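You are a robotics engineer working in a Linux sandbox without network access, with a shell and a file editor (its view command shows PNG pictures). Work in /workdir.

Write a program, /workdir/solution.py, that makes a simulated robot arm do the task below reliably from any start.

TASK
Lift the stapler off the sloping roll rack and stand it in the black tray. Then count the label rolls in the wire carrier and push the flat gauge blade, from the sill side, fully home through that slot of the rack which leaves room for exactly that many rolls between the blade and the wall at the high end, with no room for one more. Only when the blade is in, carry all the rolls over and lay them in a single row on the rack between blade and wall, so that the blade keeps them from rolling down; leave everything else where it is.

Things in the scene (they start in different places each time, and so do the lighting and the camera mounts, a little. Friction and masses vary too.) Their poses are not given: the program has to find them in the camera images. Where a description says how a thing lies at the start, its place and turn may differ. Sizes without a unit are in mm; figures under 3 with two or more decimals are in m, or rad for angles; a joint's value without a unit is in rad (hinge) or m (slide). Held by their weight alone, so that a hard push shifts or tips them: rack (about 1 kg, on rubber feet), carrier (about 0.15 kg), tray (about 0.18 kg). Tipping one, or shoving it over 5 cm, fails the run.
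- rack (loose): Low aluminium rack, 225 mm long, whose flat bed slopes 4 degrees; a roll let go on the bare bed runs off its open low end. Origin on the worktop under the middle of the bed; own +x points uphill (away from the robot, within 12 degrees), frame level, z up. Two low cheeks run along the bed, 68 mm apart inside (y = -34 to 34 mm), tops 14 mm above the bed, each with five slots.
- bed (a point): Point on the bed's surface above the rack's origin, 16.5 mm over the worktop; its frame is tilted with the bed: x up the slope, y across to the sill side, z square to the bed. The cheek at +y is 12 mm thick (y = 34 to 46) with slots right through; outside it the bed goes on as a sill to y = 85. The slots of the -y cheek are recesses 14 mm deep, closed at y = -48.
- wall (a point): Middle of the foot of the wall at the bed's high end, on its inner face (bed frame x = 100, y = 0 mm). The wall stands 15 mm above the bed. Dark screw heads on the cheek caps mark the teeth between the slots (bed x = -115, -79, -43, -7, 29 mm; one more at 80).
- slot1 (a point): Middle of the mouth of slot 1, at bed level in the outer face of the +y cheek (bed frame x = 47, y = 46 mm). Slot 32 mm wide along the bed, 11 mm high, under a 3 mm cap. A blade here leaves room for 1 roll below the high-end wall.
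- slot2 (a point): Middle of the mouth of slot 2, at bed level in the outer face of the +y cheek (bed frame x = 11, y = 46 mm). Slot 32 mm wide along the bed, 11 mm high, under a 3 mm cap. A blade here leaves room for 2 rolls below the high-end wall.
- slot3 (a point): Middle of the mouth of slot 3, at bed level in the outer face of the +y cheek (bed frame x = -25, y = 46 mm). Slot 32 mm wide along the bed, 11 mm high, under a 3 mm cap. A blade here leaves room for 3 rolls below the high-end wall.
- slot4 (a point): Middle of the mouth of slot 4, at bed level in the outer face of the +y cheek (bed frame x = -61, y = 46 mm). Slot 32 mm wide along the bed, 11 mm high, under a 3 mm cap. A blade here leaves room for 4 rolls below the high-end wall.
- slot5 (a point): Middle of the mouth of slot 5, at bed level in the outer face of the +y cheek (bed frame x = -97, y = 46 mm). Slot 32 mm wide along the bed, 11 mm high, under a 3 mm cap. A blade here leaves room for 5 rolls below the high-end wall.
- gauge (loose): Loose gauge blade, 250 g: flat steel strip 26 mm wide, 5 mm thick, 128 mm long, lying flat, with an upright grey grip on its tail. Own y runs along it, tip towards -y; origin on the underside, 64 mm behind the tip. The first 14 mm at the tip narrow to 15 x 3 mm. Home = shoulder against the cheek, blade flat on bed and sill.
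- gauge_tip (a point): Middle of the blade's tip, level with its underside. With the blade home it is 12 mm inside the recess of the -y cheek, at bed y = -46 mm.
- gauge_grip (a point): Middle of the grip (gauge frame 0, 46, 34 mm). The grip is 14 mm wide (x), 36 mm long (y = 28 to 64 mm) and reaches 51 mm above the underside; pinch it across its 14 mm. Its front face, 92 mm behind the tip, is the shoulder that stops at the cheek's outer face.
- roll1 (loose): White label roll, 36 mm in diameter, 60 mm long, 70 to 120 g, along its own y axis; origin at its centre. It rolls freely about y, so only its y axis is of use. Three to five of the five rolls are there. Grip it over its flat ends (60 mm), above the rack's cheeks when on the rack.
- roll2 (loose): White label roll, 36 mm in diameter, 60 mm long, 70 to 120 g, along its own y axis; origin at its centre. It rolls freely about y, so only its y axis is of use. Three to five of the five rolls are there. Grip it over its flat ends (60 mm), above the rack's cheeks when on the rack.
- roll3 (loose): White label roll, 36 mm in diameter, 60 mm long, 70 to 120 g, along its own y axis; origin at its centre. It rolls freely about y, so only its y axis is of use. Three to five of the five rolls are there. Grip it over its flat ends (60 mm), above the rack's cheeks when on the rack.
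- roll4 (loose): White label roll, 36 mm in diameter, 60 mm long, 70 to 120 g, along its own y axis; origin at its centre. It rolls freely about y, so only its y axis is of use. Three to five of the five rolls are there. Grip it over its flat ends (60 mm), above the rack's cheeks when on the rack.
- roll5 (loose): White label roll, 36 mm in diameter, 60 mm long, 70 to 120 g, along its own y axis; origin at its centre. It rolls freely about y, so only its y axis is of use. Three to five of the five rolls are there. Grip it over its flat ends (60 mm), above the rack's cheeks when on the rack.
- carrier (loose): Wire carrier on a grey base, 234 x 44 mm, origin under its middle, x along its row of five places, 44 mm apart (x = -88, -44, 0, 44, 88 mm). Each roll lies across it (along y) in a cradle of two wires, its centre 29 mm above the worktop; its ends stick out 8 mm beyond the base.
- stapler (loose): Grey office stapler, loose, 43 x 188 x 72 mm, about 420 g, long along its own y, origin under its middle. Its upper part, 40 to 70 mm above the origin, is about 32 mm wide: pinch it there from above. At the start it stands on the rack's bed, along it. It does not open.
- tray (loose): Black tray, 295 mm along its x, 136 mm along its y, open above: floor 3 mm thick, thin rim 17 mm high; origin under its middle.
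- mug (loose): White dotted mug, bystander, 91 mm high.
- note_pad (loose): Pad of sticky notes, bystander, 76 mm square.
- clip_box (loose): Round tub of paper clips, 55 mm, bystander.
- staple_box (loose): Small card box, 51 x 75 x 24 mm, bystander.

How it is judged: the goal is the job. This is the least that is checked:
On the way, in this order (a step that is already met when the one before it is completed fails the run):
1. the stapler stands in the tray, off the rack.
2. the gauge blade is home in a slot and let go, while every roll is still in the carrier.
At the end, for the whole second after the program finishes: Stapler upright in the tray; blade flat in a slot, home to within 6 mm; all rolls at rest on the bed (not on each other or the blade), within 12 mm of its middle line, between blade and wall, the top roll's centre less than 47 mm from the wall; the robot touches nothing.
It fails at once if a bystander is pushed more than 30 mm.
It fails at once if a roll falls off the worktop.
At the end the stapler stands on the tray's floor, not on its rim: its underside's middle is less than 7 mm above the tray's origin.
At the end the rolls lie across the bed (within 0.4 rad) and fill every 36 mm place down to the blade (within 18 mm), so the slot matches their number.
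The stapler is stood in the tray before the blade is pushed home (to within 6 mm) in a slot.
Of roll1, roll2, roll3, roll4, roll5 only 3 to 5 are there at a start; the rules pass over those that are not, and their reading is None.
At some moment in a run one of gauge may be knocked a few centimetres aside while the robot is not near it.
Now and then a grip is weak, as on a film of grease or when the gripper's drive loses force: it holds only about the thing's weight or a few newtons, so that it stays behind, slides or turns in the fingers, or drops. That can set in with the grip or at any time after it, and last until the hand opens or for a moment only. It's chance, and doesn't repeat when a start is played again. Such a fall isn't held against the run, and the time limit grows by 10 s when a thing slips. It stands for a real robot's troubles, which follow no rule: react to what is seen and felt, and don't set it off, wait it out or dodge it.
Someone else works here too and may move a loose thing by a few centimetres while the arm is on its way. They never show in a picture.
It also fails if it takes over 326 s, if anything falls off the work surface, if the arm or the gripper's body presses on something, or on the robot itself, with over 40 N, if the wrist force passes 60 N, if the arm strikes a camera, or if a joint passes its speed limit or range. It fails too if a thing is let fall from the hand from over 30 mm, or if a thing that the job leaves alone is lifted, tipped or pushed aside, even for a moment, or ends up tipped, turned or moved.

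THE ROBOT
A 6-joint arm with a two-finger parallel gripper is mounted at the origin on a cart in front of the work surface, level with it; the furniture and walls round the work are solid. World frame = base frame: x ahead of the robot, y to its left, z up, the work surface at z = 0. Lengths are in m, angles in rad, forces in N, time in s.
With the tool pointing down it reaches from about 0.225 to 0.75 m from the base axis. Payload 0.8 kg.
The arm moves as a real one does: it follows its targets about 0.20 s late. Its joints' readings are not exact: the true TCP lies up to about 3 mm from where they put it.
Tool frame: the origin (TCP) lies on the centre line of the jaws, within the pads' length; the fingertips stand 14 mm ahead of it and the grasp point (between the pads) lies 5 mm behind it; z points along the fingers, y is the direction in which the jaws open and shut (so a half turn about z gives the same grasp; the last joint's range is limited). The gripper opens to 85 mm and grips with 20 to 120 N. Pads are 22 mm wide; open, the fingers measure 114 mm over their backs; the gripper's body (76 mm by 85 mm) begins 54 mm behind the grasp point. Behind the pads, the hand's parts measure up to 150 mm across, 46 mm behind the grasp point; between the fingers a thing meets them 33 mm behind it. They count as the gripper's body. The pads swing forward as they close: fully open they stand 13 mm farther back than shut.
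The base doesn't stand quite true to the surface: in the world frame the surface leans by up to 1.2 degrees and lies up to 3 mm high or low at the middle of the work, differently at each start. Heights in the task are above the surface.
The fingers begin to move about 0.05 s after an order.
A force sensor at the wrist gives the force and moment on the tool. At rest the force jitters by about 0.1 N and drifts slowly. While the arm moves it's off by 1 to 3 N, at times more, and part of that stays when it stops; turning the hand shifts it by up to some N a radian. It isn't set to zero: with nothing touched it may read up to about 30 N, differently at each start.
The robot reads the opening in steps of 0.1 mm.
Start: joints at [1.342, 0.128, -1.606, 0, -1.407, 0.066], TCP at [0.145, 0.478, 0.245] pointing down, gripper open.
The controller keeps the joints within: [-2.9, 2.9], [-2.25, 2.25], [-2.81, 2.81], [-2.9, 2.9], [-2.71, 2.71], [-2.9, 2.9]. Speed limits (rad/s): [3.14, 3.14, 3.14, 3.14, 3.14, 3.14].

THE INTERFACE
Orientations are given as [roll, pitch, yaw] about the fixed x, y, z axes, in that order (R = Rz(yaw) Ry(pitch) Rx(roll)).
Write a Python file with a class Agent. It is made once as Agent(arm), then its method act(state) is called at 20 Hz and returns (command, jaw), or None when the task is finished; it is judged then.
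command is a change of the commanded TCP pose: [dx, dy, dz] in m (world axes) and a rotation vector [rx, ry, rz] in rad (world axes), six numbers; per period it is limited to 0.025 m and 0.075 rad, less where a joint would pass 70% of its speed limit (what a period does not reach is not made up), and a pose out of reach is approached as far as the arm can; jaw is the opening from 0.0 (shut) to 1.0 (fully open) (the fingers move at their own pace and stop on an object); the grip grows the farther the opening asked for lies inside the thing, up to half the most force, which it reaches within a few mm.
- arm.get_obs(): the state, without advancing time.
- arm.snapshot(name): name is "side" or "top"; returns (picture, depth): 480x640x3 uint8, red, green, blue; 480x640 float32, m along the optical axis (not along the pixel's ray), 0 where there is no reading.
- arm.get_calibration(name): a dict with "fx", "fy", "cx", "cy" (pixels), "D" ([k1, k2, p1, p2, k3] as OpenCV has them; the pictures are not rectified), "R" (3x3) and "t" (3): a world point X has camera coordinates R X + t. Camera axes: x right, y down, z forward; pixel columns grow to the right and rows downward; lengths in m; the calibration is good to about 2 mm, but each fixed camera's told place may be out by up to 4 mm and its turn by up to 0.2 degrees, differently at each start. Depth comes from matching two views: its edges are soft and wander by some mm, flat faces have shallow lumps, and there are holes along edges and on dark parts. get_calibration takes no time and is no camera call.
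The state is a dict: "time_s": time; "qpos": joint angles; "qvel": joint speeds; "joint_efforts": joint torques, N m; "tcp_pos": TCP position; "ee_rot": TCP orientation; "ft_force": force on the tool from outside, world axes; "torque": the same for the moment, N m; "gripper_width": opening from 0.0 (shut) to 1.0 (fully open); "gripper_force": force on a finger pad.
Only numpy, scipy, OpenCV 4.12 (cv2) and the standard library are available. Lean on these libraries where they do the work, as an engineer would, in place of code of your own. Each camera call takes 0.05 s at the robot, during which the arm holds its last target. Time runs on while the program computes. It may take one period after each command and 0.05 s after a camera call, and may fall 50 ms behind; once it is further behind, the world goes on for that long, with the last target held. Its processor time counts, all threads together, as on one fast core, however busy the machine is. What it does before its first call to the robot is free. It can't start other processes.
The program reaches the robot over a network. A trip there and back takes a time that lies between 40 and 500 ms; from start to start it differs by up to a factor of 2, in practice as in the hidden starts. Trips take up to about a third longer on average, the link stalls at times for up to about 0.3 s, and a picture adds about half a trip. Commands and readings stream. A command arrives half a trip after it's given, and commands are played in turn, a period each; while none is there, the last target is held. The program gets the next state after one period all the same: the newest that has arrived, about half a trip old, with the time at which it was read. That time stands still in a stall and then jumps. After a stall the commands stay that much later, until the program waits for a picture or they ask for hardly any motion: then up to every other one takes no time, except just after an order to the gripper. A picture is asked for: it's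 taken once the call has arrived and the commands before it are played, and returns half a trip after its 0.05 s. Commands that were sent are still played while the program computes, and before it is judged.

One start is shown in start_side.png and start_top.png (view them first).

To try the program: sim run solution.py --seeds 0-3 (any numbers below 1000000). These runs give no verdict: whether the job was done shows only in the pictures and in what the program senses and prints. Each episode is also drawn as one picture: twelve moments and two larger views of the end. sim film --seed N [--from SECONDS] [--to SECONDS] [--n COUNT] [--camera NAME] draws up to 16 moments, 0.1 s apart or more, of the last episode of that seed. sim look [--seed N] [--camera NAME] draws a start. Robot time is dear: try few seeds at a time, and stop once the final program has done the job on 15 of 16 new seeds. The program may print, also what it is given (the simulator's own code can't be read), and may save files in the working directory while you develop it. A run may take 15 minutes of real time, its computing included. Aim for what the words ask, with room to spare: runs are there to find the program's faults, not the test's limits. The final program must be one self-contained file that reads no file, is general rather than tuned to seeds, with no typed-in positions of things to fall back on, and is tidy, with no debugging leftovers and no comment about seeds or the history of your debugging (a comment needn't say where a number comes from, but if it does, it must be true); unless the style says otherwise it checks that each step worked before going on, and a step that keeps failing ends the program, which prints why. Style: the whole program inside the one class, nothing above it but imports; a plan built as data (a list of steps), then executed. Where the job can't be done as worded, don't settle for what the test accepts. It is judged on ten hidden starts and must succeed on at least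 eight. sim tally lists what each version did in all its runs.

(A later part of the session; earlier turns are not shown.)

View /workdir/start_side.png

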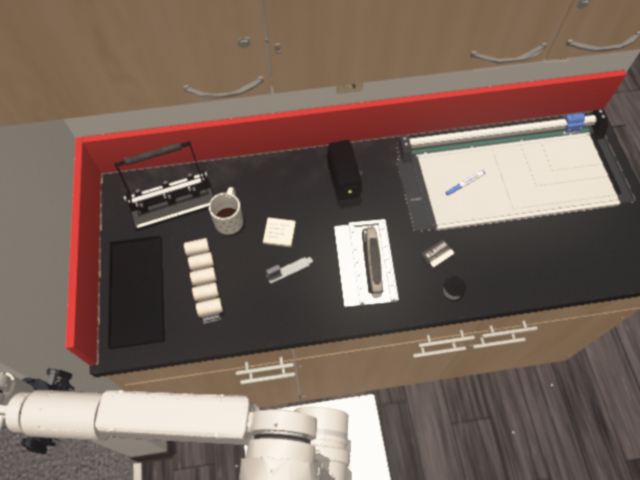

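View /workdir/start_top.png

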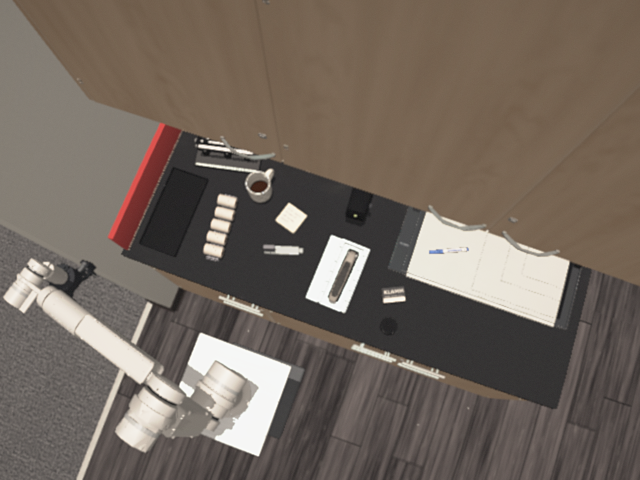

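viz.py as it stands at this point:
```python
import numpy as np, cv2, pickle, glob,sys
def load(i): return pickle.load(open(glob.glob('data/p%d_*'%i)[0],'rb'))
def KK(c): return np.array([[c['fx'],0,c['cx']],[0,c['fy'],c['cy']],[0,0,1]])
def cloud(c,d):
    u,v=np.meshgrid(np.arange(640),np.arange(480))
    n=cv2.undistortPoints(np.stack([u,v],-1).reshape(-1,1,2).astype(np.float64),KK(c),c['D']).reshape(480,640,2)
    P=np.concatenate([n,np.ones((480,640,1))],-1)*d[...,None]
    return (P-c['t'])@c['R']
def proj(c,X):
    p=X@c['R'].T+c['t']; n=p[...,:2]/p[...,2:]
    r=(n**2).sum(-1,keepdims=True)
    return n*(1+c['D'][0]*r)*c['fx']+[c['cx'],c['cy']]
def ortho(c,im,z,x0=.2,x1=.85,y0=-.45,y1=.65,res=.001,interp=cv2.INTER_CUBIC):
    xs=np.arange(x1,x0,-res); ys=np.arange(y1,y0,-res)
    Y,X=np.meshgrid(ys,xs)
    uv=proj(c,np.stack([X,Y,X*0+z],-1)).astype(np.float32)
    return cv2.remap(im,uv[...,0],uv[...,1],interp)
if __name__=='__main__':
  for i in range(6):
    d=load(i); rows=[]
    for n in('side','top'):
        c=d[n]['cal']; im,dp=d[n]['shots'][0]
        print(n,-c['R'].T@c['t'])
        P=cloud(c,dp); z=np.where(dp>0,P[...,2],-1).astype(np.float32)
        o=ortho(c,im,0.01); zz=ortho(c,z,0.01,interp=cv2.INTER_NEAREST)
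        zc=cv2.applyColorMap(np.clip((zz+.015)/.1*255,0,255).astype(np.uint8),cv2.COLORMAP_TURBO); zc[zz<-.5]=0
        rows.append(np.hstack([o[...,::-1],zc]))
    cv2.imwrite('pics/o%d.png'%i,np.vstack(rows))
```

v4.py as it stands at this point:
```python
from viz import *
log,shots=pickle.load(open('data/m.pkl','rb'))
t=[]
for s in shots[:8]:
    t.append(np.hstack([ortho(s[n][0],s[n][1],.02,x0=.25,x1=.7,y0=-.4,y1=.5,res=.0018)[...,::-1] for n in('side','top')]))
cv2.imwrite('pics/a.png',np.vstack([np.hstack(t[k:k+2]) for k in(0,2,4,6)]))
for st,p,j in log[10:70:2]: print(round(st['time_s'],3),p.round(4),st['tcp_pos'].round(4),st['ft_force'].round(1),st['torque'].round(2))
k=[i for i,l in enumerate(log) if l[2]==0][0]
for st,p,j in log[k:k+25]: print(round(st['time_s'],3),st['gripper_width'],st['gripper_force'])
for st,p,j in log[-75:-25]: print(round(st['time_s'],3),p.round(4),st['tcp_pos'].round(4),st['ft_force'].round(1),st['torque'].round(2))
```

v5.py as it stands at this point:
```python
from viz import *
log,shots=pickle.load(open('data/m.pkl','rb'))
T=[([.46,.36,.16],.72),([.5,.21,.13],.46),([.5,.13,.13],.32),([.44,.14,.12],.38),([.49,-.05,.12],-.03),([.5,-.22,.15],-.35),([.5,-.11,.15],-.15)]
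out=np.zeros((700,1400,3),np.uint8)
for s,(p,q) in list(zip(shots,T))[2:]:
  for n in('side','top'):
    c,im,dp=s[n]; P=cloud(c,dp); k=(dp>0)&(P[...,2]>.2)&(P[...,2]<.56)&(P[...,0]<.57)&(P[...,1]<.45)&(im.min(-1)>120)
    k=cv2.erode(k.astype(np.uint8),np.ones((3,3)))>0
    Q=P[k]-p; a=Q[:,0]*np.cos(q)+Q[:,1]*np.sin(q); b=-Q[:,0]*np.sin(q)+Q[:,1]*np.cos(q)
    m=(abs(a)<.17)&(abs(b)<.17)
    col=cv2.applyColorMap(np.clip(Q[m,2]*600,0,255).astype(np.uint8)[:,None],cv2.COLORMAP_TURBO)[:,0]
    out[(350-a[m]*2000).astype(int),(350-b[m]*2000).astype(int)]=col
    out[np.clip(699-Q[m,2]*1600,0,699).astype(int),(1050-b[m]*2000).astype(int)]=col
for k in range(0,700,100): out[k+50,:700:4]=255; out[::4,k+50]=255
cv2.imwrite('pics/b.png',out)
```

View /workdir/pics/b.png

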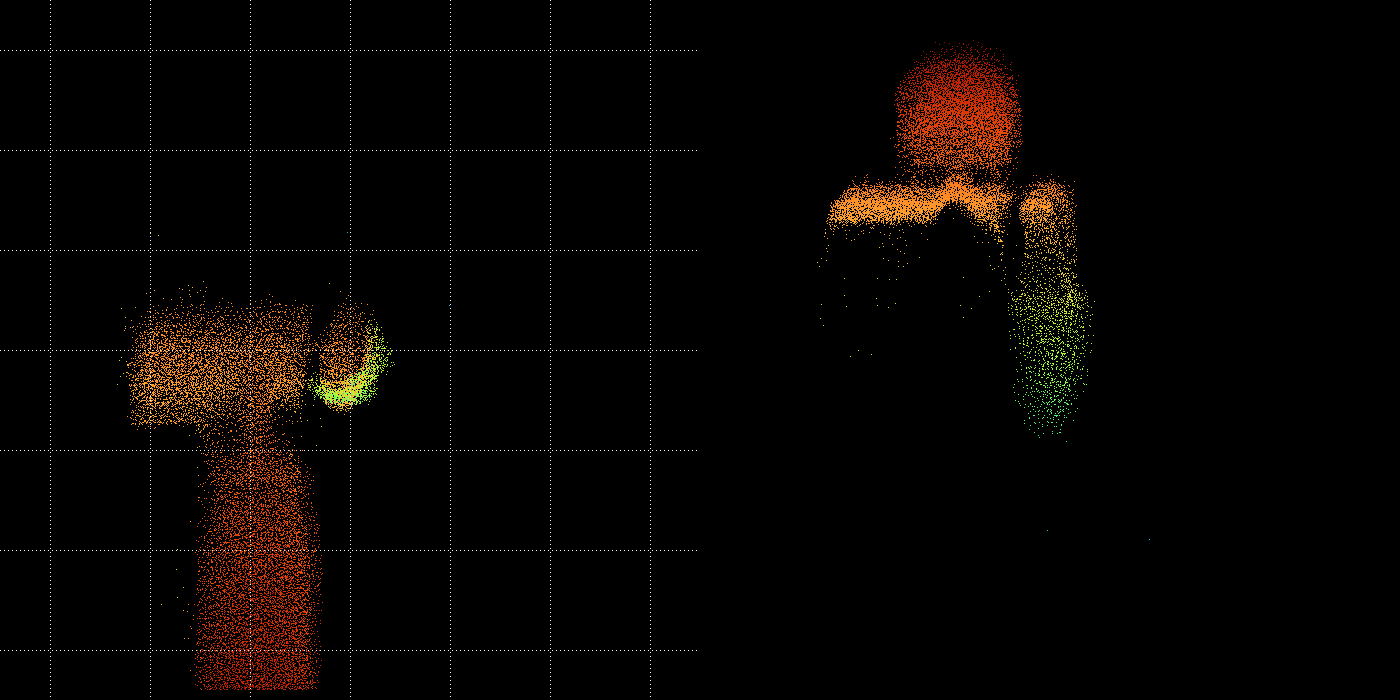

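```bash
cd /workdir; cat > head.py <<'E'
from types import SimpleNamespace

import cv2
import numpy as np
from scipy import ndimage, optimize
from scipy.spatial.transform import Rotation


class Agent:
E
cat > see.py <<'E'
    # ------------------------------------------------------------------ geometry

    @staticmethod
    def frame(x, y, z=0.0, yaw=0.0, pitch=0.0):
        """4x4 pose: moved to (x, y, z), turned about z, then about its own y."""
        pose = np.eye(4)
        pose[:3, :3] = Rotation.from_euler("ZY", [yaw, pitch]).as_matrix()
        pose[:3, 3] = x, y, z
        return pose

    @staticmethod
    def out_of(pose, points):
        """Points given in a frame, expressed outside it."""
        return np.asarray(points, float) @ pose[:3, :3].T + pose[:3, 3]

    @staticmethod
    def into(pose, points):
        """Points given outside a frame, expressed in it."""
        return (np.asarray(points, float) - pose[:3, 3]) @ pose[:3, :3]

    @staticmethod
    def yaw_of(pose):
        return np.arctan2(pose[1, 0], pose[0, 0])

    def bed_frame(self, x, y, yaw):
        return self.frame(x, y, self.BED_HEIGHT, yaw, -self.BED_SLOPE)

    def flat_frame(self, x, y, yaw):
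        return self.frame(x, y, 0.0, yaw)

    # ------------------------------------------------------------------ cameras

    def make_camera(self, name):
        cal = self.arm.get_calibration(name)
        K = np.array([[cal["fx"], 0, cal["cx"]], [0, cal["fy"], cal["cy"]], [0, 0, 1.0]])
        D = np.asarray(cal["D"], float)
        pixels = np.mgrid[:480, :640][::-1].reshape(2, -1).T.astype(np.float32)
        rays = cv2.undistortPoints(pixels[:, None], K, D).reshape(480, 640, 2)
        rays = np.dstack([rays, np.ones((480, 640), np.float32)])
        pose = np.eye(4)
        pose[:3, :3] = np.transpose(cal["R"])
        pose[:3, 3] = -pose[:3, :3] @ cal["t"]
        return SimpleNamespace(name=name, K=K, D=D, rays=rays, pose=pose, table_grey=None)

    def expose(self, cam, count=1):
        """Take pictures and average them."""
        shots = [self.arm.snapshot(cam.name) for _ in range(count)]
        cam.grey = np.mean([cv2.cvtColor(rgb, cv2.COLOR_RGB2GRAY) for rgb, _ in shots],
                           axis=0, dtype=np.float32)
        cam.depth = sum(d for _, d in shots) / np.maximum(sum(d > 0 for _, d in shots), 1)

    def unproject(self, cam):
        """Give every pixel its 3-D point and mark those that show the work area."""
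        rays = cv2.transform(cam.rays, cam.pose[:3, :3])
        eye = cam.pose[:3, 3].astype(np.float32)
        depth = cam.depth.astype(np.float32)
        hole = depth == 0
        depth[hole] = -eye[2] / rays[hole, 2]
        cam.points = rays * depth[..., None] + eye
        overhead = (cam.points[..., 2] > self.CEILING).astype(np.uint8)
        cam.hidden = cv2.dilate(overhead, np.ones((7, 7), np.uint8)) > 0
        x, y = cam.points[..., 0], cam.points[..., 1]
        (x0, x1), (y0, y1) = self.AREA
        cam.inside = (x > x0) & (x < x1) & (y > y0) & (y < y1) & ~cam.hidden
        cam.valid = cam.inside & ~hole

    def project(self, cam, points):
        local = self.into(cam.pose, np.reshape(points, (-1, 3)))
        pixels = cv2.projectPoints(local, np.zeros(3), np.zeros(3), cam.K, cam.D)[0]
        return pixels.reshape(np.shape(points)[:-1] + (2,))

    @staticmethod
    def sample(image, pixels):
        return ndimage.map_coordinates(image, [pixels[..., 1], pixels[..., 0]], order=1,
                                       output=np.float32)

    def level_cameras(self):
        """Move each camera into a frame whose z = 0 is the worktop; return that frame."""
        planes = []
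        for cam in self.cameras:
            self.expose(cam, 3)
            self.unproject(cam)
            near = cam.valid & (np.abs(cam.points[..., 2]) < 0.025)
            cam.table_grey = float(np.median(cam.grey[near]))
            points = cam.points[near & (np.abs(cam.grey / cam.table_grey - 1) < 0.2)][::3]
            design = np.c_[points[:, :2], np.ones(len(points))]
            planes.append(optimize.least_squares(lambda p: design @ p - points[:, 2], np.zeros(3),
                                                 lambda p: design, loss="cauchy", f_scale=0.003).x)

        def plane_frame(plane):
            pose = self.frame(0.0, 0.0, plane[2])
            pose[:3, :3] = Rotation.from_rotvec([plane[1], -plane[0], 0.0]).as_matrix()
            return pose

        for cam, plane in zip(self.cameras, planes):
            cam.pose = np.linalg.inv(plane_frame(plane)) @ cam.pose
        self.draw_maps()
        return plane_frame(np.mean(planes, axis=0))

    def look(self, count=1):
        for cam in self.cameras:
            self.expose(cam, count)
        self.draw_maps()

    def draw_maps(self):
        """Fuse the last pictures into plan views of height and of brightness (worktop = 1)."""
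        sums = np.zeros((3,) + self.grid.shape[:2], np.float32)
        for cam in self.cameras:
            self.unproject(cam)
            use = cam.valid | (cam.inside & (cam.grey < cam.table_grey))
            points = cam.points[use]
            cells = ((points[:, :2] - self.grid[0, 0, :2]) / self.CELL + 0.5).astype(int)
            index = np.ravel_multi_index(cells.T, sums.shape[1:], mode="clip")
            for total, values in zip(sums, (None, points[:, 2], cam.grey[use] / cam.table_grey)):
                total += np.bincount(index, values, total.size).reshape(total.shape)
        weight, height, shade = (cv2.GaussianBlur(total, (0, 0), 0.8) for total in sums)
        self.seen = weight > 0.2
        self.height = self.seen * height / np.maximum(weight, 0.2)
        self.shade = self.seen * shade / np.maximum(weight, 0.2)

    # ------------------------------------------------------------------ finding things

    @staticmethod
    def above(values, level, softness):
        """Soft test: +1 well above the level, -1 well below."""
        return np.clip((values - level) / softness, -1, 1)

    def box(self, x0, x1, y0, y1, rim=0.0):
        """Region test for a rectangle, or for a band of width rim round it."""
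        def covers(x, y):
            outside = np.maximum(np.maximum(x0 - x, x - x1), np.maximum(y0 - y, y - y1))
            return (outside > 0) & (outside <= rim) if rim else outside <= 0
        return covers

    def match(self, parts, size, yaws, allowed=None):
        """Best (score, x, y, yaw) of a plan-view template. Its parts are (evidence map, region,
        weight); the score is 1 when all evidence agrees, and unseen cells count as 0."""
        half = int(size / self.CELL) + 1
        dx, dy = np.mgrid[-half:half + 1, -half:half + 1] * self.CELL
        layers = [(evidence * self.seen).astype(np.float32) for evidence, _, _ in parts]
        total = sum(weight for _, _, weight in parts)
        best = (-np.inf, 0.0, 0.0, 0.0)
        for yaw in yaws:
            x, y = dx * np.cos(yaw) + dy * np.sin(yaw), dy * np.cos(yaw) - dx * np.sin(yaw)
            score = 0.0
            for layer, (_, region, weight) in zip(layers, parts):
                kernel = region(x, y).astype(np.float32)
                kernel *= weight / total / kernel.sum()
                score += cv2.filter2D(layer, -1, kernel, borderType=cv2.BORDER_CONSTANT)
            if allowed is not None:
                score[~allowed] = -1.0
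            cell = np.unravel_index(np.argmax(score), score.shape)
            best = max(best, (float(score[cell]), *self.grid[cell][:2], yaw))
        return best

    def find_edges(self, cam, pose, edges, reach):
        """Where a bright thing's outline really is. Edges are (start, end, outward normal) in
        its frame; returns outline points and normals in that frame, and the points' pixels."""
        points, normals = [], []
        for start, end, normal in edges:
            count = int(np.linalg.norm(np.subtract(end, start)) / 0.003) + 2
            points += list(np.linspace(start, end, count))
            normals += [normal] * count
        points, normals = np.array(points), np.array(normals, float)
        steps = np.arange(-reach, reach + 1e-6, 0.001)
        pixels = self.project(cam, self.out_of(pose, points[:, None] + steps[:, None] * normals[:, None]))
        profile = self.sample(cam.grey, pixels)
        inner, outer = profile[:, :3].max(axis=1), profile[:, -3:].min(axis=1)
        level = (inner + outer) / 2
        last = len(steps) - 2 - np.argmax(profile[:, -2::-1] > level[:, None], axis=1)
        rows = np.arange(len(points))
        drop = profile[rows, last] - profile[rows, last + 1]
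        offset = steps[last] + 0.001 * (profile[rows, last] - level) / np.maximum(drop, 1e-3)
        good = ((inner > 1.6 * cam.table_grey) & (outer < 1.3 * cam.table_grey) & (drop > 0)
                & (profile[:, -1] < level) & (self.sample(cam.hidden, pixels).max(axis=1) == 0))
        return points[good], normals[good], offset[good]

    def fit_outline(self, cameras, make_frame, guess, edges):
        """Refine (x, y, yaw) on a thing's outline against the dark worktop; None if unseen."""
        guess = np.array(guess, float)
        for reach in (0.010, 0.007, 0.007):
            pose = make_frame(*guess)
            found = [self.find_edges(cam, pose, edges, reach) for cam in cameras]
            points, normals, offset = (np.concatenate(column) for column in zip(*found))
            if np.abs(normals[:, :2]).sum(axis=0).min() < 3:
                return None
            design = np.c_[normals[:, :2], np.cross(points, normals)[:, 2]]
            step = optimize.least_squares(lambda p: design @ p - offset, np.zeros(3),
                                          lambda p: design, loss="soft_l1", f_scale=0.0005).x
            guess += [*(pose[:2, :2] @ step[:2]), step[2]]
        return guess

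    def match_rack(self):
        bright = self.above(self.shade, 1.7, 0.4)
        score, *guess = self.match([(bright, self.box(-0.097, 0.088, -0.034, 0.066, 0.014), 1),
                                    (-bright, self.box(-0.120, 0.111, -0.055, 0.088, 0.012), 1)],
                                   0.17, np.radians(np.arange(-24, 25, 3)))
        return score, guess
E
cat > consts.py <<'E'
    AREA = ((0.30, 0.72), (-0.45, 0.49))
    CELL = 0.003
    CEILING = 0.11
    BED_HEIGHT = 0.0165
    BED_SLOPE = np.radians(4.0)
    def __init__(self, arm):
        self.arm = arm
        self.cameras = [self.make_camera(name) for name in ("side", "top")]
        (x0, x1), (y0, y1) = self.AREA
        x, y = np.mgrid[x0:x1:self.CELL, y0:y1:self.CELL]
        self.grid = np.dstack([x, y, np.zeros_like(x)])
E
cat head.py consts.py see.py > proto.py
cat > t1.py <<'E'
from viz import *
from proto import Agent
import time
class Fake:
    def __init__(s,d): s.d=d; s.k=0
    def get_calibration(s,n): return s.d[n]['cal']
    def snapshot(s,n): s.k+=1; return s.d[n]['shots'][s.k%len(s.d[n]['shots'])]
def show(a):
    h=cv2.applyColorMap(np.clip((a.height+.005)/.09*255,0,255).astype(np.uint8),cv2.COLORMAP_TURBO); h[~a.seen]=0
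    g=cv2.cvtColor(np.clip(a.shade*50,0,255).astype(np.uint8),cv2.COLOR_GRAY2BGR)
    return cv2.resize(np.hstack([h[::-1,::-1],g[::-1,::-1]]),None,fx=3,fy=3,interpolation=cv2.INTER_NEAREST)
if __name__=='__main__':
  E=[((-.11,.085,0),(.1,.085,0),(0,1,0)),((-.11,-.052,.014),(.1,-.052,.014),(0,-1,0)),((.108,-.046,.015),(.108,.04,.015),(1,0,0)),((.108,.055,0),(.108,.08,0),(1,0,0)),((-.117,-.028,0),(-.117,.028,0),(-1,0,0)),((-.117,.052,0),(-.117,.08,0),(-1,0,0))]
  ims=[];acc=[[],[]]
  for i in range(6):
    a=Agent(Fake(load(i))); t=time.process_time(); a.level_cameras(); t1=time.process_time(); a.look(); t2=time.process_time(); sc,g=a.match_rack(); t3=time.process_time()
    print(i,sc,np.round(g,3),np.round([t1-t,t2-t1,t3-t2],3)); ims.append(show(a))
    for k,c in enumerate(a.cameras):
        p=a.fit_outline([c],a.bed_frame,g,E); B=a.bed_frame(*p)
        print('  ',c.name,p.round(4),[round(1000*np.median(a.find_edges(c,B,[e],.007)[2]),1) for e in E])
        X,Y=np.mgrid[.125:-.135:-.0005,.1:-.07:-.0005]
        acc[k].append(a.sample(c.grey,a.project(c,a.out_of(B,np.dstack([X,Y,X*0+.014])))))
  cv2.imwrite('pics/a.png',np.vstack(ims[:4]))
  from scipy import ndimage
  o=[]
  for k in range(2):
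    m=np.mean(acc[k],0); o.append(np.clip((m-150)*2.5,0,255))
    for y in(.04,-.043):
        r=[]
        for x in(-.079,-.043,-.007,.029,.08):
            u,v=int((.125-x)/.0005),int((.1-y)/.0005); w=ndimage.gaussian_filter(m,2)[u-10:u+11,v-7:v+8]; j=np.unravel_index(w.argmin(),w.shape); r.append(((10-j[0])*.5,(7-j[1])*.5))
        print(k,y,np.array(r).tolist())
  cv2.imwrite('pics/b.png',cv2.resize(np.hstack(o),None,fx=2,fy=2))
E
python3 t1.py
```

View /workdir/pics/a.png

View /workdir/pics/b.png

```text
0 0.6915085315704346 [ 0.495 -0.225 -0.209] [0.266 0.125 0.153]
   side [ 0.5019 -0.2241 -0.1827] [np.float64(1.8), np.float64(1.5), np.float64(1.6), np.float64(nan), np.float64(1.3), np.float64(0.8)]
   top [ 0.5053 -0.2275 -0.1833] [np.float64(2.2), np.float64(2.2), np.float64(3.1), np.float64(nan), np.float64(0.6), np.float64(-0.0)]
1 0.7371405959129333 [ 0.492 -0.249 -0.157] [0.227 0.113 0.166]
   side [ 0.4921 -0.2454 -0.1605] [np.float64(1.1), np.float64(1.1), np.float64(0.5), np.float64(1.0), np.float64(2.5), np.float64(2.0)]
   top [ 0.4918 -0.2507 -0.1604] [np.float64(1.9), np.float64(1.9), np.float64(0.6), np.float64(1.3), np.float64(2.9), np.float64(2.8)]
2 0.7383687496185303 [ 0.504 -0.225  0.   ] [0.21  0.111 0.199]
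   side [ 0.5031 -0.2244  0.034 ] [np.float64(1.4), np.float64(1.3), np.float64(0.7), np.float64(0.8), np.float64(2.0), np.float64(1.8)]
   top [ 0.502  -0.2249  0.0379] [np.float64(1.8), np.float64(1.8), np.float64(0.6), np.float64(1.2), np.float64(3.0), np.float64(2.8)]
3 0.5649603605270386 [ 0.531 -0.234  0.157] [0.199 0.127 0.19 ]
   side [ 0.5343 -0.2425  0.1798] [np.float64(1.1), np.float64(1.3), np.float64(0.6), np.float64(0.7), np.float64(2.0), np.float64(1.8)]
   top [ 0.5314 -0.2339  0.1806] [np.float64(1.2), np.float64(1.4), np.float64(0.7), np.float64(0.8), np.float64(1.7), np.float64(1.5)]
4 0.764372706413269 [ 0.516 -0.234 -0.157] [0.269 0.13  0.154]
   side [ 0.5163 -0.2321 -0.1635] [np.float64(0.5), np.float64(0.6), np.float64(0.6), np.float64(0.6), np.float64(1.2), np.float64(1.2)]
   top [ 0.5129 -0.2327 -0.168 ] [np.float64(1.4), np.float64(1.4), np.float64(0.5), np.float64(0.8), np.float64(2.0), np.float64(1.7)]
5 0.6776726245880127 [ 0.489 -0.249 -0.105] [0.228 0.127 0.173]
   side [ 0.4925 -0.2493 -0.0803] [np.float64(1.3), np.float64(1.2), np.float64(0.6), np.float64(0.6), np.float64(2.5), np.float64(2.5)]
   top [ 0.4908 -0.2496 -0.0836] [np.float64(1.6), np.float64(1.6), np.float64(0.7), np.float64(0.8), np.float64(2.9), np.float64(2.7)]
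0 0.04 [[0.0, 0.0], [-0.5, 0.0], [0.0, -0.5], [0.0, 0.0], [0.0, -0.5]]
0 -0.043 [[-0.5, 2.0], [-0.5, 2.5], [-0.5, 3.0], [-0.5, 3.0], [-0.5, 2.0]]
1 0.04 [[-0.5, 1.0], [-0.5, -0.5], [0.0, 0.0], [-0.5, 1.0], [-0.5, 0.5]]
1 -0.043 [[-1.0, 2.5], [-1.5, 3.5], [-1.0, 3.5], [-0.5, 3.5], [-1.0, 1.5]]
numpy/_core/fromnumeric.py:3860: RuntimeWarning: Mean of empty slice.
  return _methods._mean(a, axis=axis, dtype=dtype,
numpy/_core/_methods.py:144: RuntimeWarning: invalid value encountered in scalar divide
  ret = ret.dtype.type(ret / rcount)
[ WARN:0@3.691] global loadsave.cpp:1063 imwrite_ Unsupported depth image for selected encoder is fallbacked to CV_8U.
```

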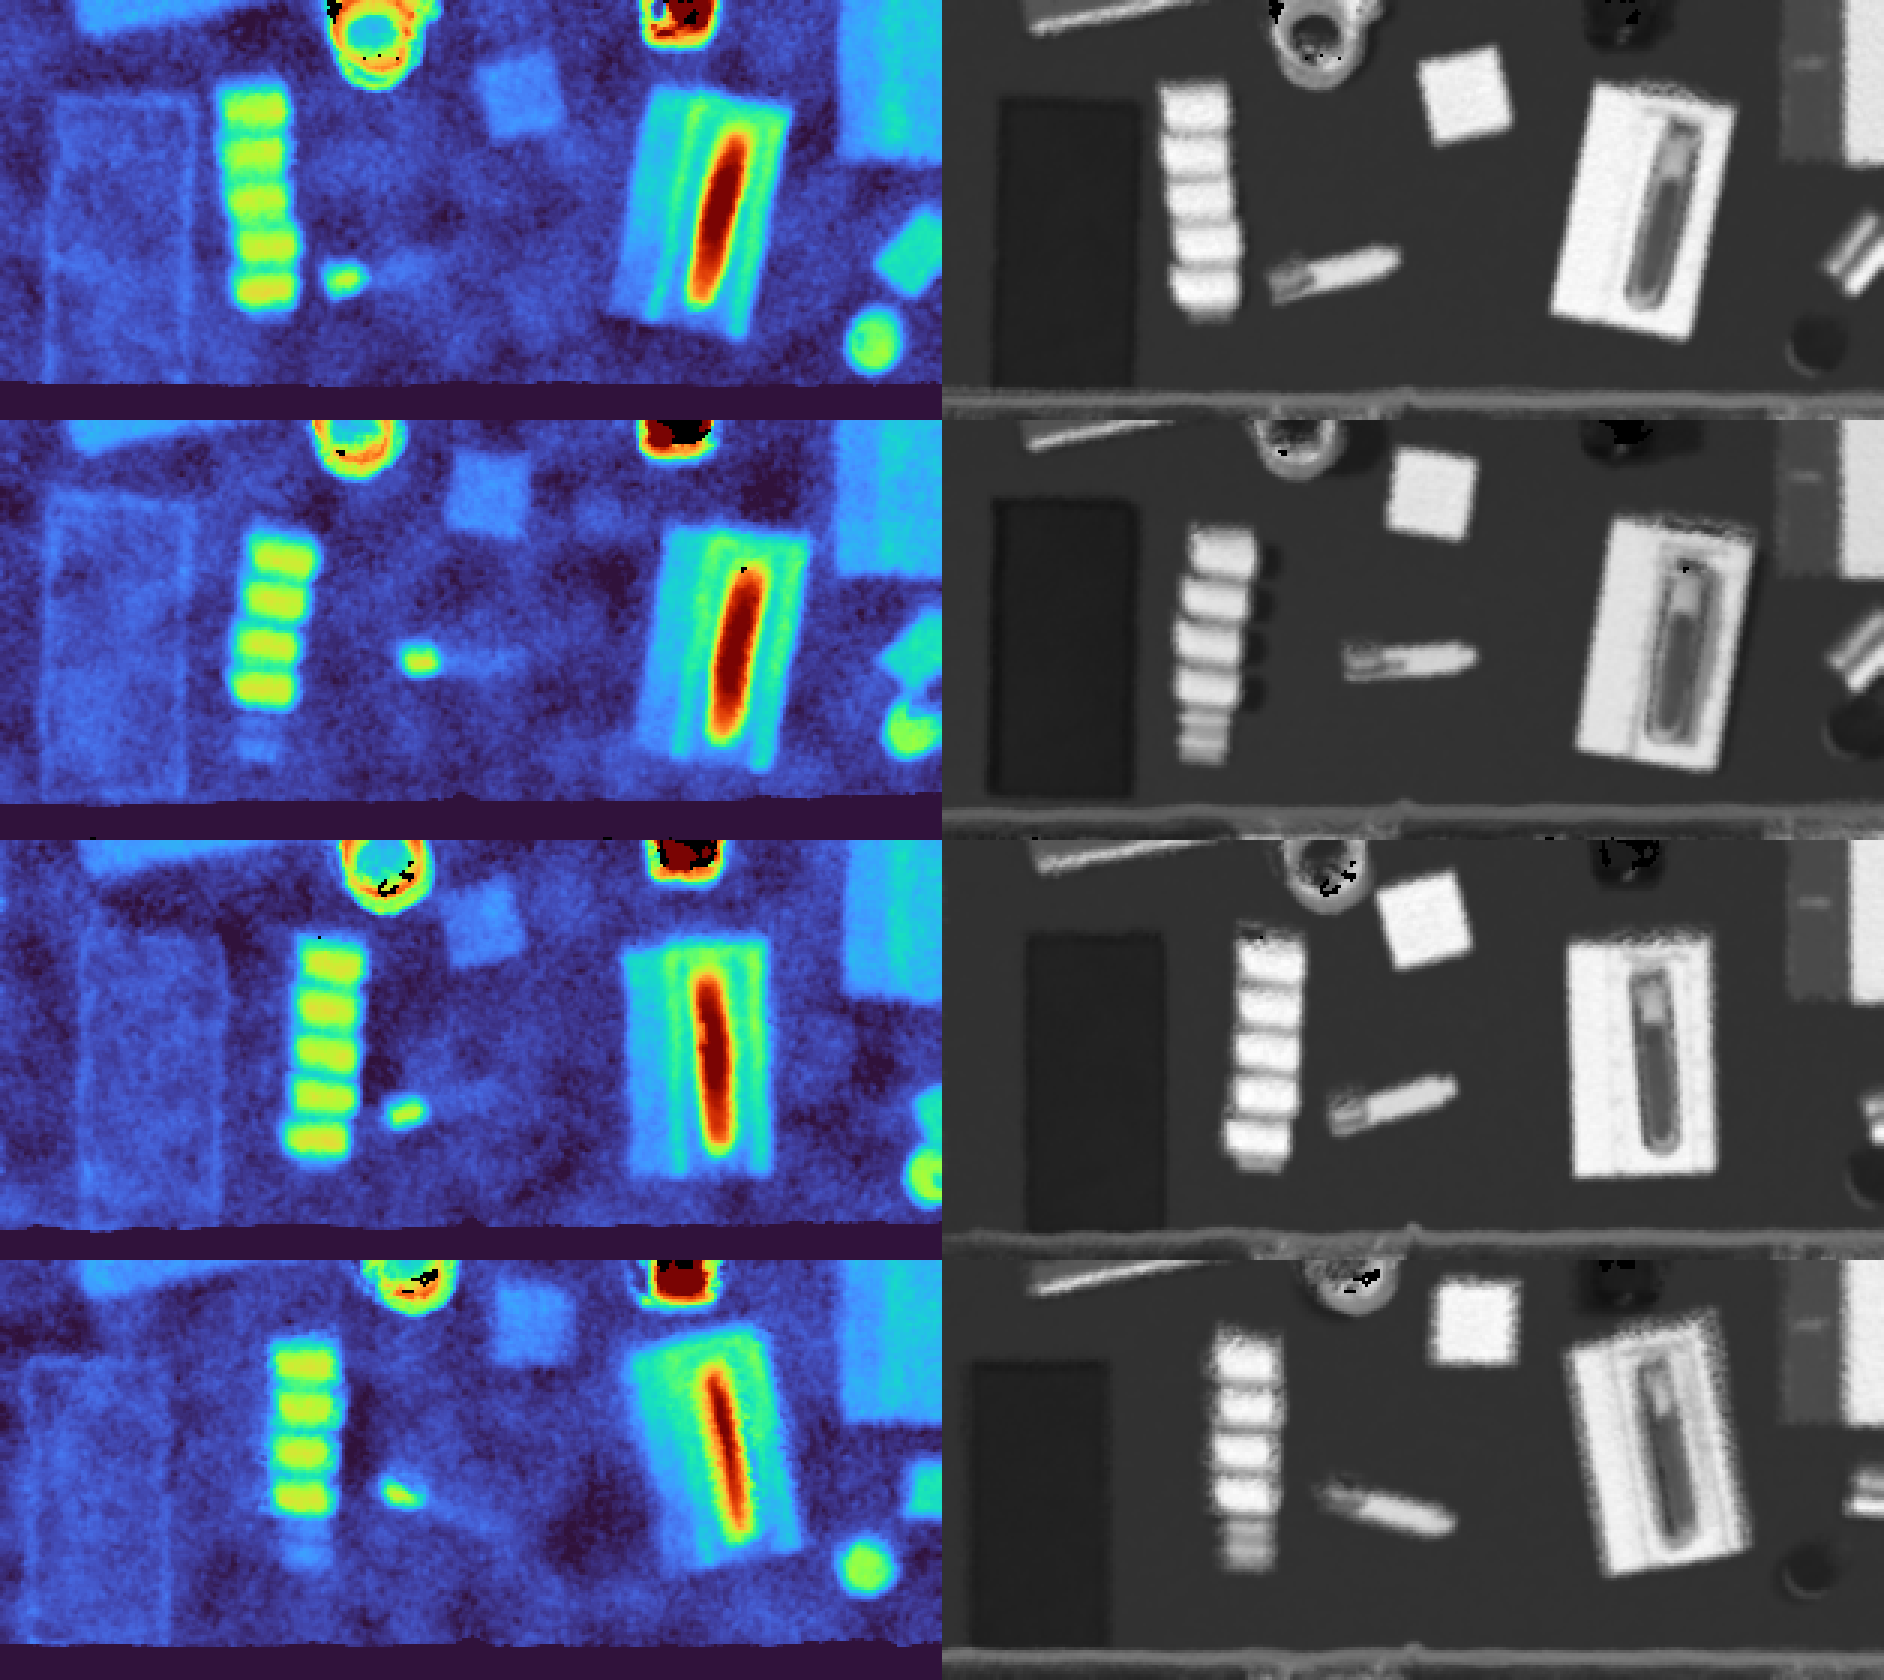

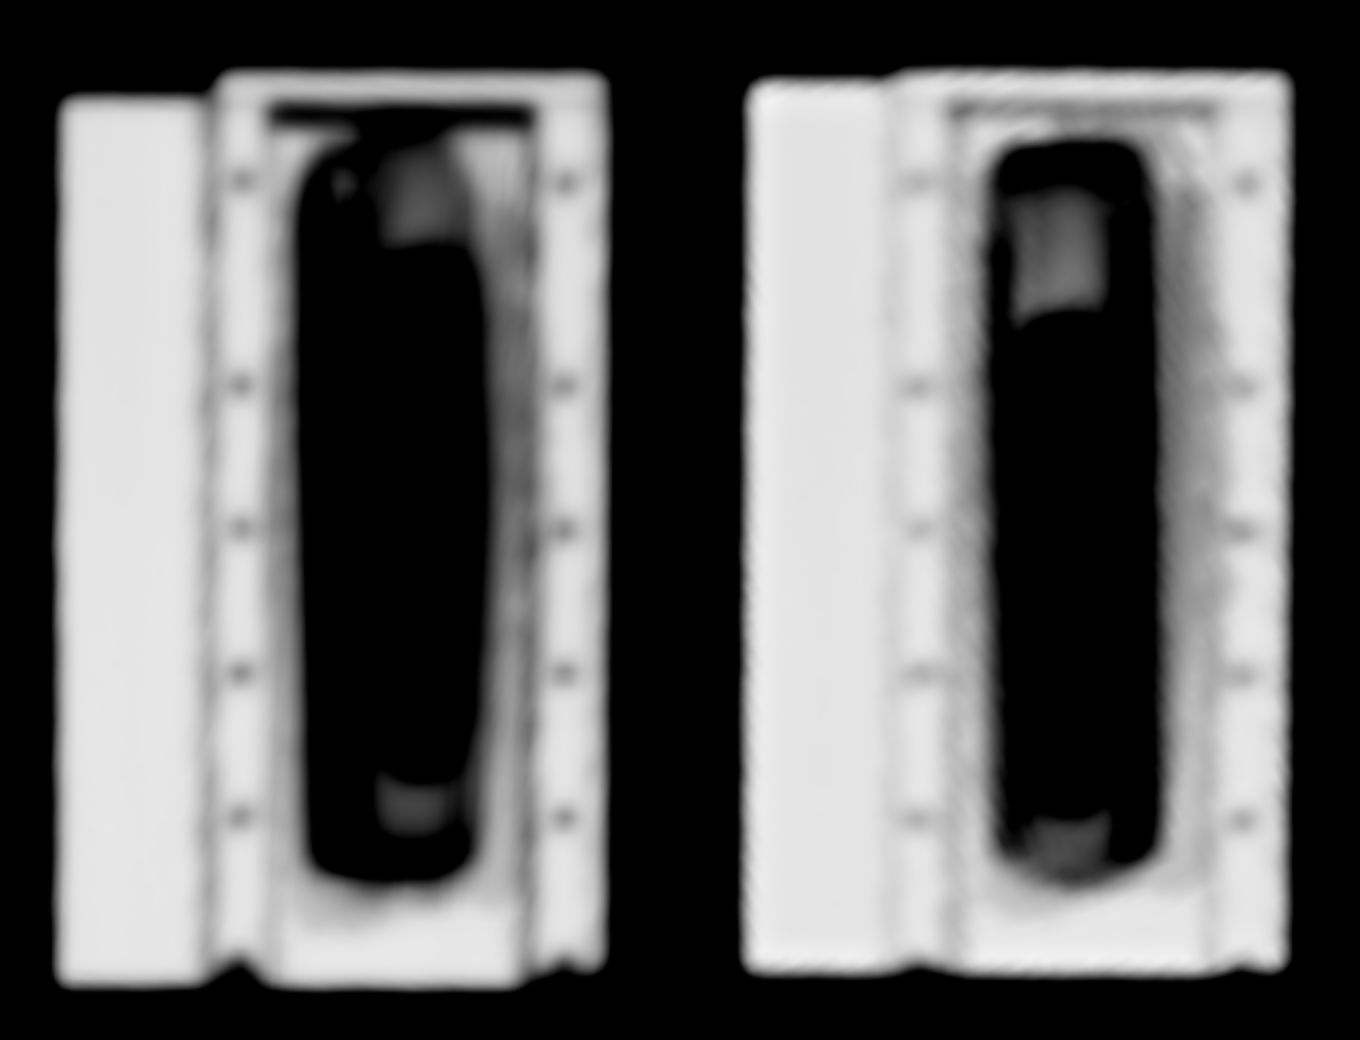

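```bash
cd /workdir; cat > t2.py <<'E'
from t1 import *
from scipy import optimize
import warnings; warnings.simplefilter('ignore')
E=[((-.11,.0863,0),(.1,.0863,0),(0,1,0)),((-.11,-.0533,.014),(.1,-.0533,.014),(0,-1,0)),((.1087,-.046,.015),(.1087,.04,.015),(1,0,0)),((.1087,.055,0),(.1087,.08,0),(1,0,0)),((-.119,-.028,0),(-.119,.028,0),(-1,0,0)),((-.119,.052,0),(-.119,.08,0),(-1,0,0))]
G=[((.0135,-.045,.005),(.0135,.02,.005),(1,0,0)),((-.0135,-.045,.005),(-.0135,.02,.005),(-1,0,0)),((-.004,-.0645,.003),(.004,-.0645,.003),(0,-1,0))]
rows=[]
for i in range(6):
    a=Agent(Fake(load(i))); a.level_cameras(); sc,g=a.match_rack(); g=a.fit_outline(a.cameras[:1],a.bed_frame,g,E)
    ps=[a.fit_outline([c],a.bed_frame,g,E) for c in a.cameras]; m=np.mean(ps,0)
    for c,p in zip(a.cameras,ps): c.pose[:2,3]+=(m-p)[:2]
    a.look(2)
    br=a.above(a.shade,1.7,.4)
    s=a.match([(br,a.box(-.009,.009,-.058,.024),1),(-br,a.box(-.015,.015,-.066,.064,.009),1),(a.above(a.height,.022,.008),a.box(-.005,.005,.034,.058),1),(-a.above(a.height,.016,.008),a.box(-.02,.02,-.06,.015),1)],.085,np.radians(np.arange(0,360,8)))
    gs=[a.fit_outline([c],a.flat_frame,s[1:],G) for c in a.cameras]
    print(i,'gauge',np.round(s,3),np.round(gs,4).tolist())
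    al=np.ones_like(a.seen); row=[]
    for k in range(6):
        hi=a.above(a.height,.028,.01)
        s=a.match([(np.minimum(hi,a.above(a.shade,2.2,.5)),a.box(-.009,.009,-.024,.024),2),(-hi,lambda x,y:(abs(x)<.012)&(abs(abs(y)-.039)<.005),1),(-hi,lambda x,y:(abs(abs(x)-.022)<.002)&(abs(y)<.025),.5)],.05,np.radians(np.arange(-90,90,10)),al&(a.grid[...,1]>-.1))
        al&=np.linalg.norm(a.grid[...,:2]-s[1:3],axis=2)>.03
        print('   roll',np.round(s,3),end=' ')
        if s[0]>.6:
          for c in a.cameras:
            F=a.frame(s[1],s[2],.029,s[3]); P=c.points[c.valid]; P=P[np.linalg.norm(P[:,:2]-s[1:3],axis=1)<.05]; L=a.into(F,P); p=np.zeros(3)
            for _ in range(3):
                eye=a.into(F,c.pose[:3,3]); e=eye[[0,2]]/np.linalg.norm(eye[[0,2]])
                lat=(L[:,0]-p[0]-p[2]*L[:,1])*e[1]-(L[:,2]-p[1])*e[0]
                Q=L[(abs(lat)<.014)&(abs(L[:,1])<.022)&(L[:,2]>-.005)]
                p=optimize.least_squares(lambda p:np.hypot(Q[:,0]-p[0]-p[2]*Q[:,1],Q[:,2]-p[1])-.018,p).x
            # colour profile across the roll, in the plane square to the view
            u=np.arange(-.03,.03,.0005); n=np.array([e[1],0,-e[0]])
            pts=u[:,None,None]*n+np.linspace(-.024,.024,13)[None,:,None]*np.array([0,1,0])
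            pr=a.sample(c.grey,a.project(c,a.out_of(F,pts))).mean(1); gr=np.gradient(pr)
            lo,hi_=u[np.argmax(gr*(abs(u+.018)<.007))],u[np.argmin(gr*(abs(u-.018)<.007))]
            print('|',c.name,'depth x %.1f z %.1f yaw %.2f  edges %.1f %.1f'%(p[0]*1e3,p[1]*1e3,p[2],(lo+.018)*1e3,(hi_-.018)*1e3),end=' ')
        print()
    r=[]
    for c in a.cameras:
        X,Y=np.mgrid[.64:.36:-.0007,.3:.12:-.0007]; r.append(a.sample(c.grey,a.project(c,np.dstack([X,Y,X*0+.029]))))
    rows.append(np.vstack(r))
cv2.imwrite('pics/b.png',np.hstack(rows).astype(np.uint8))
E
python3 t2.py
```

View /workdir/pics/b.png

```text
0 gauge [0.903 0.447 0.099 0.279] [[0.4452, 0.0961, 0.2465], [0.4461, 0.0961, 0.242]]
   roll [0.953 0.429 0.225 0.   ] | side depth x 0.7 z 2.3 yaw -0.02  edges 1.0 0.0 | top depth x -1.2 z -3.2 yaw -0.16  edges 2.5 1.0 
   roll [0.91  0.609 0.237 0.175] | side depth x -3.4 z -3.3 yaw 0.13  edges 2.0 -2.5 | top depth x -3.8 z 0.9 yaw 0.18  edges -1.5 -1.0 
   roll [0.87  0.471 0.222 0.   ] | side depth x 0.9 z -1.1 yaw -0.04  edges 5.0 2.5 | top depth x 1.1 z -1.6 yaw 0.04  edges 4.5 3.5 
   roll [0.866 0.561 0.237 0.   ] | side depth x -1.4 z -4.4 yaw -0.04  edges 4.0 0.0 | top depth x 4.9 z 1.0 yaw 0.01  edges 2.0 1.0 
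   roll [0.847 0.651 0.108 0.349] | side depth x 4.6 z 28.2 yaw -0.00  edges -6.0 6.0 | top depth x 11.0 z 24.9 yaw 0.53  edges -1.5 -5.0 
   roll [0.84  0.519 0.231 0.   ] | side depth x -5.4 z -0.5 yaw -0.03  edges 2.0 -2.0 | top depth x 7.1 z -3.3 yaw -0.09  edges 0.0 -1.0 
1 gauge [0.923 0.477 0.021 0.   ] [[0.4765, 0.0204, 0.0787], [0.4771, 0.0211, 0.0781]]
   roll [0.936 0.45  0.222 0.   ] | side depth x -2.3 z 0.2 yaw 0.04  edges 1.5 -3.0 | top depth x 1.3 z -6.0 yaw 0.04  edges 2.0 2.0 
   roll [ 0.91   0.582  0.207 -0.175] | side depth x -3.9 z 0.0 yaw 0.05  edges 3.0 -0.5 | top depth x -1.0 z -2.0 yaw -0.06  edges 2.0 4.5 
   roll [0.89  0.537 0.213 0.   ] | side depth x -0.2 z 0.0 yaw 0.17  edges 3.5 -2.0 | top depth x 0.5 z -1.7 yaw 0.09  edges 3.0 1.5 
   roll [ 0.88   0.492  0.222 -0.175] | side depth x -0.6 z 1.1 yaw -0.07  edges 4.5 -0.5 | top depth x 4.6 z -4.5 yaw -0.02  edges 4.5 0.0 
   roll [0.825 0.678 0.135 0.   ] | side depth x 4.3 z 26.7 yaw 0.13  edges -5.5 6.5 | top depth x 8.3 z 22.4 yaw 0.43  edges 1.0 -5.0 
   roll [ 0.508  0.558  0.189 -1.571] 
2 gauge [0.902 0.453 0.042 0.279] [[0.454, 0.0388, 0.2881], [0.4534, 0.0381, 0.291]]
   roll [0.942 0.417 0.174 0.   ] | side depth x 1.5 z 0.6 yaw 0.05  edges 2.5 0.0 | top depth x 1.1 z 0.6 yaw 0.15  edges 1.5 1.5 
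   roll [ 0.911  0.504  0.165 -0.175] | side depth x 1.6 z -2.7 yaw -0.02  edges 4.5 1.5 | top depth x 1.2 z -1.8 yaw -0.09  edges 2.5 0.0 
   roll [0.908 0.597 0.159 0.   ] | side depth x -5.0 z -0.7 yaw 0.25  edges 1.5 -2.0 | top depth x -3.6 z 0.7 yaw 0.10  edges -3.0 -1.0 
   roll [ 0.907  0.462  0.165 -0.175] | side depth x -3.3 z -0.7 yaw -0.07  edges 2.5 -0.5 | top depth x -0.9 z -1.1 yaw -0.07  edges 0.5 -2.0 
   roll [ 0.871  0.549  0.162 -0.175] | side depth x -2.3 z -0.3 yaw 0.01  edges 4.5 1.0 | top depth x 1.6 z 1.7 yaw -0.11  edges 2.0 -1.0 
   roll [0.757 0.666 0.09  0.524] | side depth x 7.6 z 32.6 yaw -0.13  edges -1.5 6.5 | top depth x 6.2 z 22.6 yaw 0.27  edges 2.5 0.5 
3 gauge [0.927 0.468 0.045 6.004] [[0.4669, 0.0442, 6.0262], [0.4668, 0.0442, 6.0268]]
   roll [0.944 0.48  0.189 0.   ] | side depth x 0.1 z -1.0 yaw 0.02  edges 5.0 1.0 | top depth x -0.0 z -1.7 yaw -0.08  edges 2.0 1.0 
   roll [0.896 0.615 0.186 0.   ] | side depth x -4.4 z -1.1 yaw -0.09  edges 5.0 -0.5 | top depth x -2.4 z -0.2 yaw 0.01  edges -1.0 -1.0 
   roll [0.892 0.525 0.189 0.   ] | side depth x -0.9 z 0.7 yaw 0.07  edges 6.0 0.5 | top depth x 2.5 z -3.8 yaw -0.05  edges 1.0 0.0 
   roll [0.856 0.567 0.183 0.   ] | side depth x 0.0 z -0.1 yaw 0.01  edges 6.5 2.0 | top depth x 4.9 z -0.7 yaw 0.00  edges 3.0 1.5 
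   roll [0.812 0.684 0.069 0.524] | side depth x 2.9 z 28.0 yaw -0.02  edges -3.0 6.5 | top depth x 8.9 z 26.6 yaw 0.33  edges 0.0 -2.5 
   roll [ 0.694  0.684  0.099 -0.698] | side depth x 11.8 z 29.9 yaw 0.34  edges 2.0 5.0 | top depth x -13.9 z 18.0 yaw -1.30  edges 6.5 -7.0 
4 gauge [0.946 0.501 0.054 0.   ] [[0.4991, 0.0525, 0.0348], [0.5009, 0.0519, 0.0314]]
   roll [ 0.985  0.387  0.243 -0.175] | side depth x -5.5 z -3.7 yaw -0.01  edges 0.0 -3.5 | top depth x 4.8 z -1.0 yaw -0.10  edges 1.5 -1.0 
   roll [0.966 0.474 0.228 0.   ] | side depth x -3.5 z -2.2 yaw 0.12  edges 1.0 -3.5 | top depth x 1.0 z -4.2 yaw 0.13  edges 1.5 0.0 
   roll [0.939 0.567 0.222 0.   ] | side depth x -8.3 z -1.2 yaw 0.15  edges -3.0 -6.0 | top depth x 2.8 z 1.1 yaw 0.06  edges -3.5 -2.5 
   roll [ 0.71   0.663  0.084 -0.175] | side depth x -8.9 z 24.6 yaw -1.33  edges 2.5 6.5 | top depth x -4.7 z 26.4 yaw -1.57  edges 4.0 -5.0 
   roll [0.677 0.633 0.129 0.   ] | side depth x -1.9 z 25.3 yaw 0.09  edges -6.5 5.5 | top depth x -9.3 z 21.2 yaw -0.67  edges -0.5 -7.0 
   roll [0.639 0.702 0.141 0.175] | side depth x 4.1 z 33.0 yaw -0.28  edges 1.5 6.5 | top depth x 9.8 z 32.6 yaw -0.10  edges 3.0 -1.5 
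5 gauge [ 0.907  0.474 -0.063  0.   ] [[0.4716, -0.0641, -0.0646], [0.4723, -0.0649, -0.0705]]
   roll [ 0.972  0.408  0.246 -0.175] | side depth x -4.0 z -1.8 yaw -0.07  edges 1.0 -2.0 | top depth x -1.5 z -2.5 yaw -0.05  edges 1.5 -3.0 
   roll [ 0.958  0.492  0.234 -0.175] | side depth x -0.9 z -2.4 yaw -0.00  edges 3.5 1.5 | top depth x 1.2 z -4.2 yaw -0.03  edges 5.5 1.0 
   roll [0.915 0.585 0.222 0.   ] | side depth x -3.8 z -1.5 yaw 0.05  edges 1.0 -3.5 | top depth x -0.6 z -3.6 yaw 0.13  edges 0.0 0.5 
   roll [ 0.913  0.537  0.228 -0.175] | side depth x -0.4 z -2.0 yaw -0.04  edges 3.5 -1.0 | top depth x 3.7 z -5.4 yaw -0.07  edges 4.5 0.5 
   roll [0.711 0.63  0.144 0.   ] | side depth x 1.7 z 27.2 yaw 0.00  edges -6.5 5.0 | top depth x -7.3 z 21.7 yaw -0.58  edges -1.0 -7.0 
   roll [0.63  0.645 0.117 1.047] | side depth x 10.7 z 23.7 yaw -0.53  edges -0.5 -3.0 | top depth x 11.2 z 22.4 yaw -0.45  edges -0.5 -3.5
```

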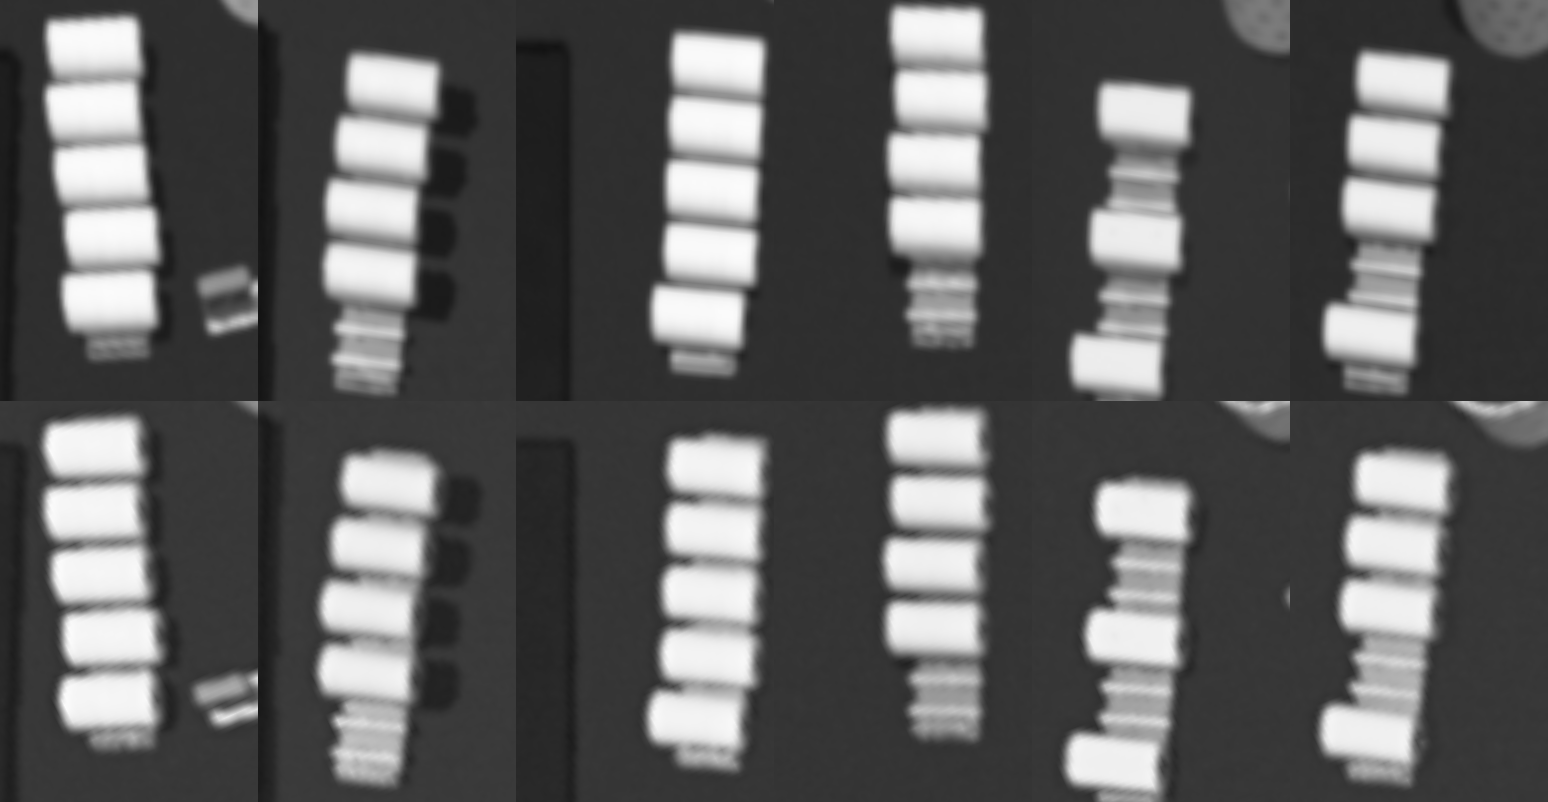

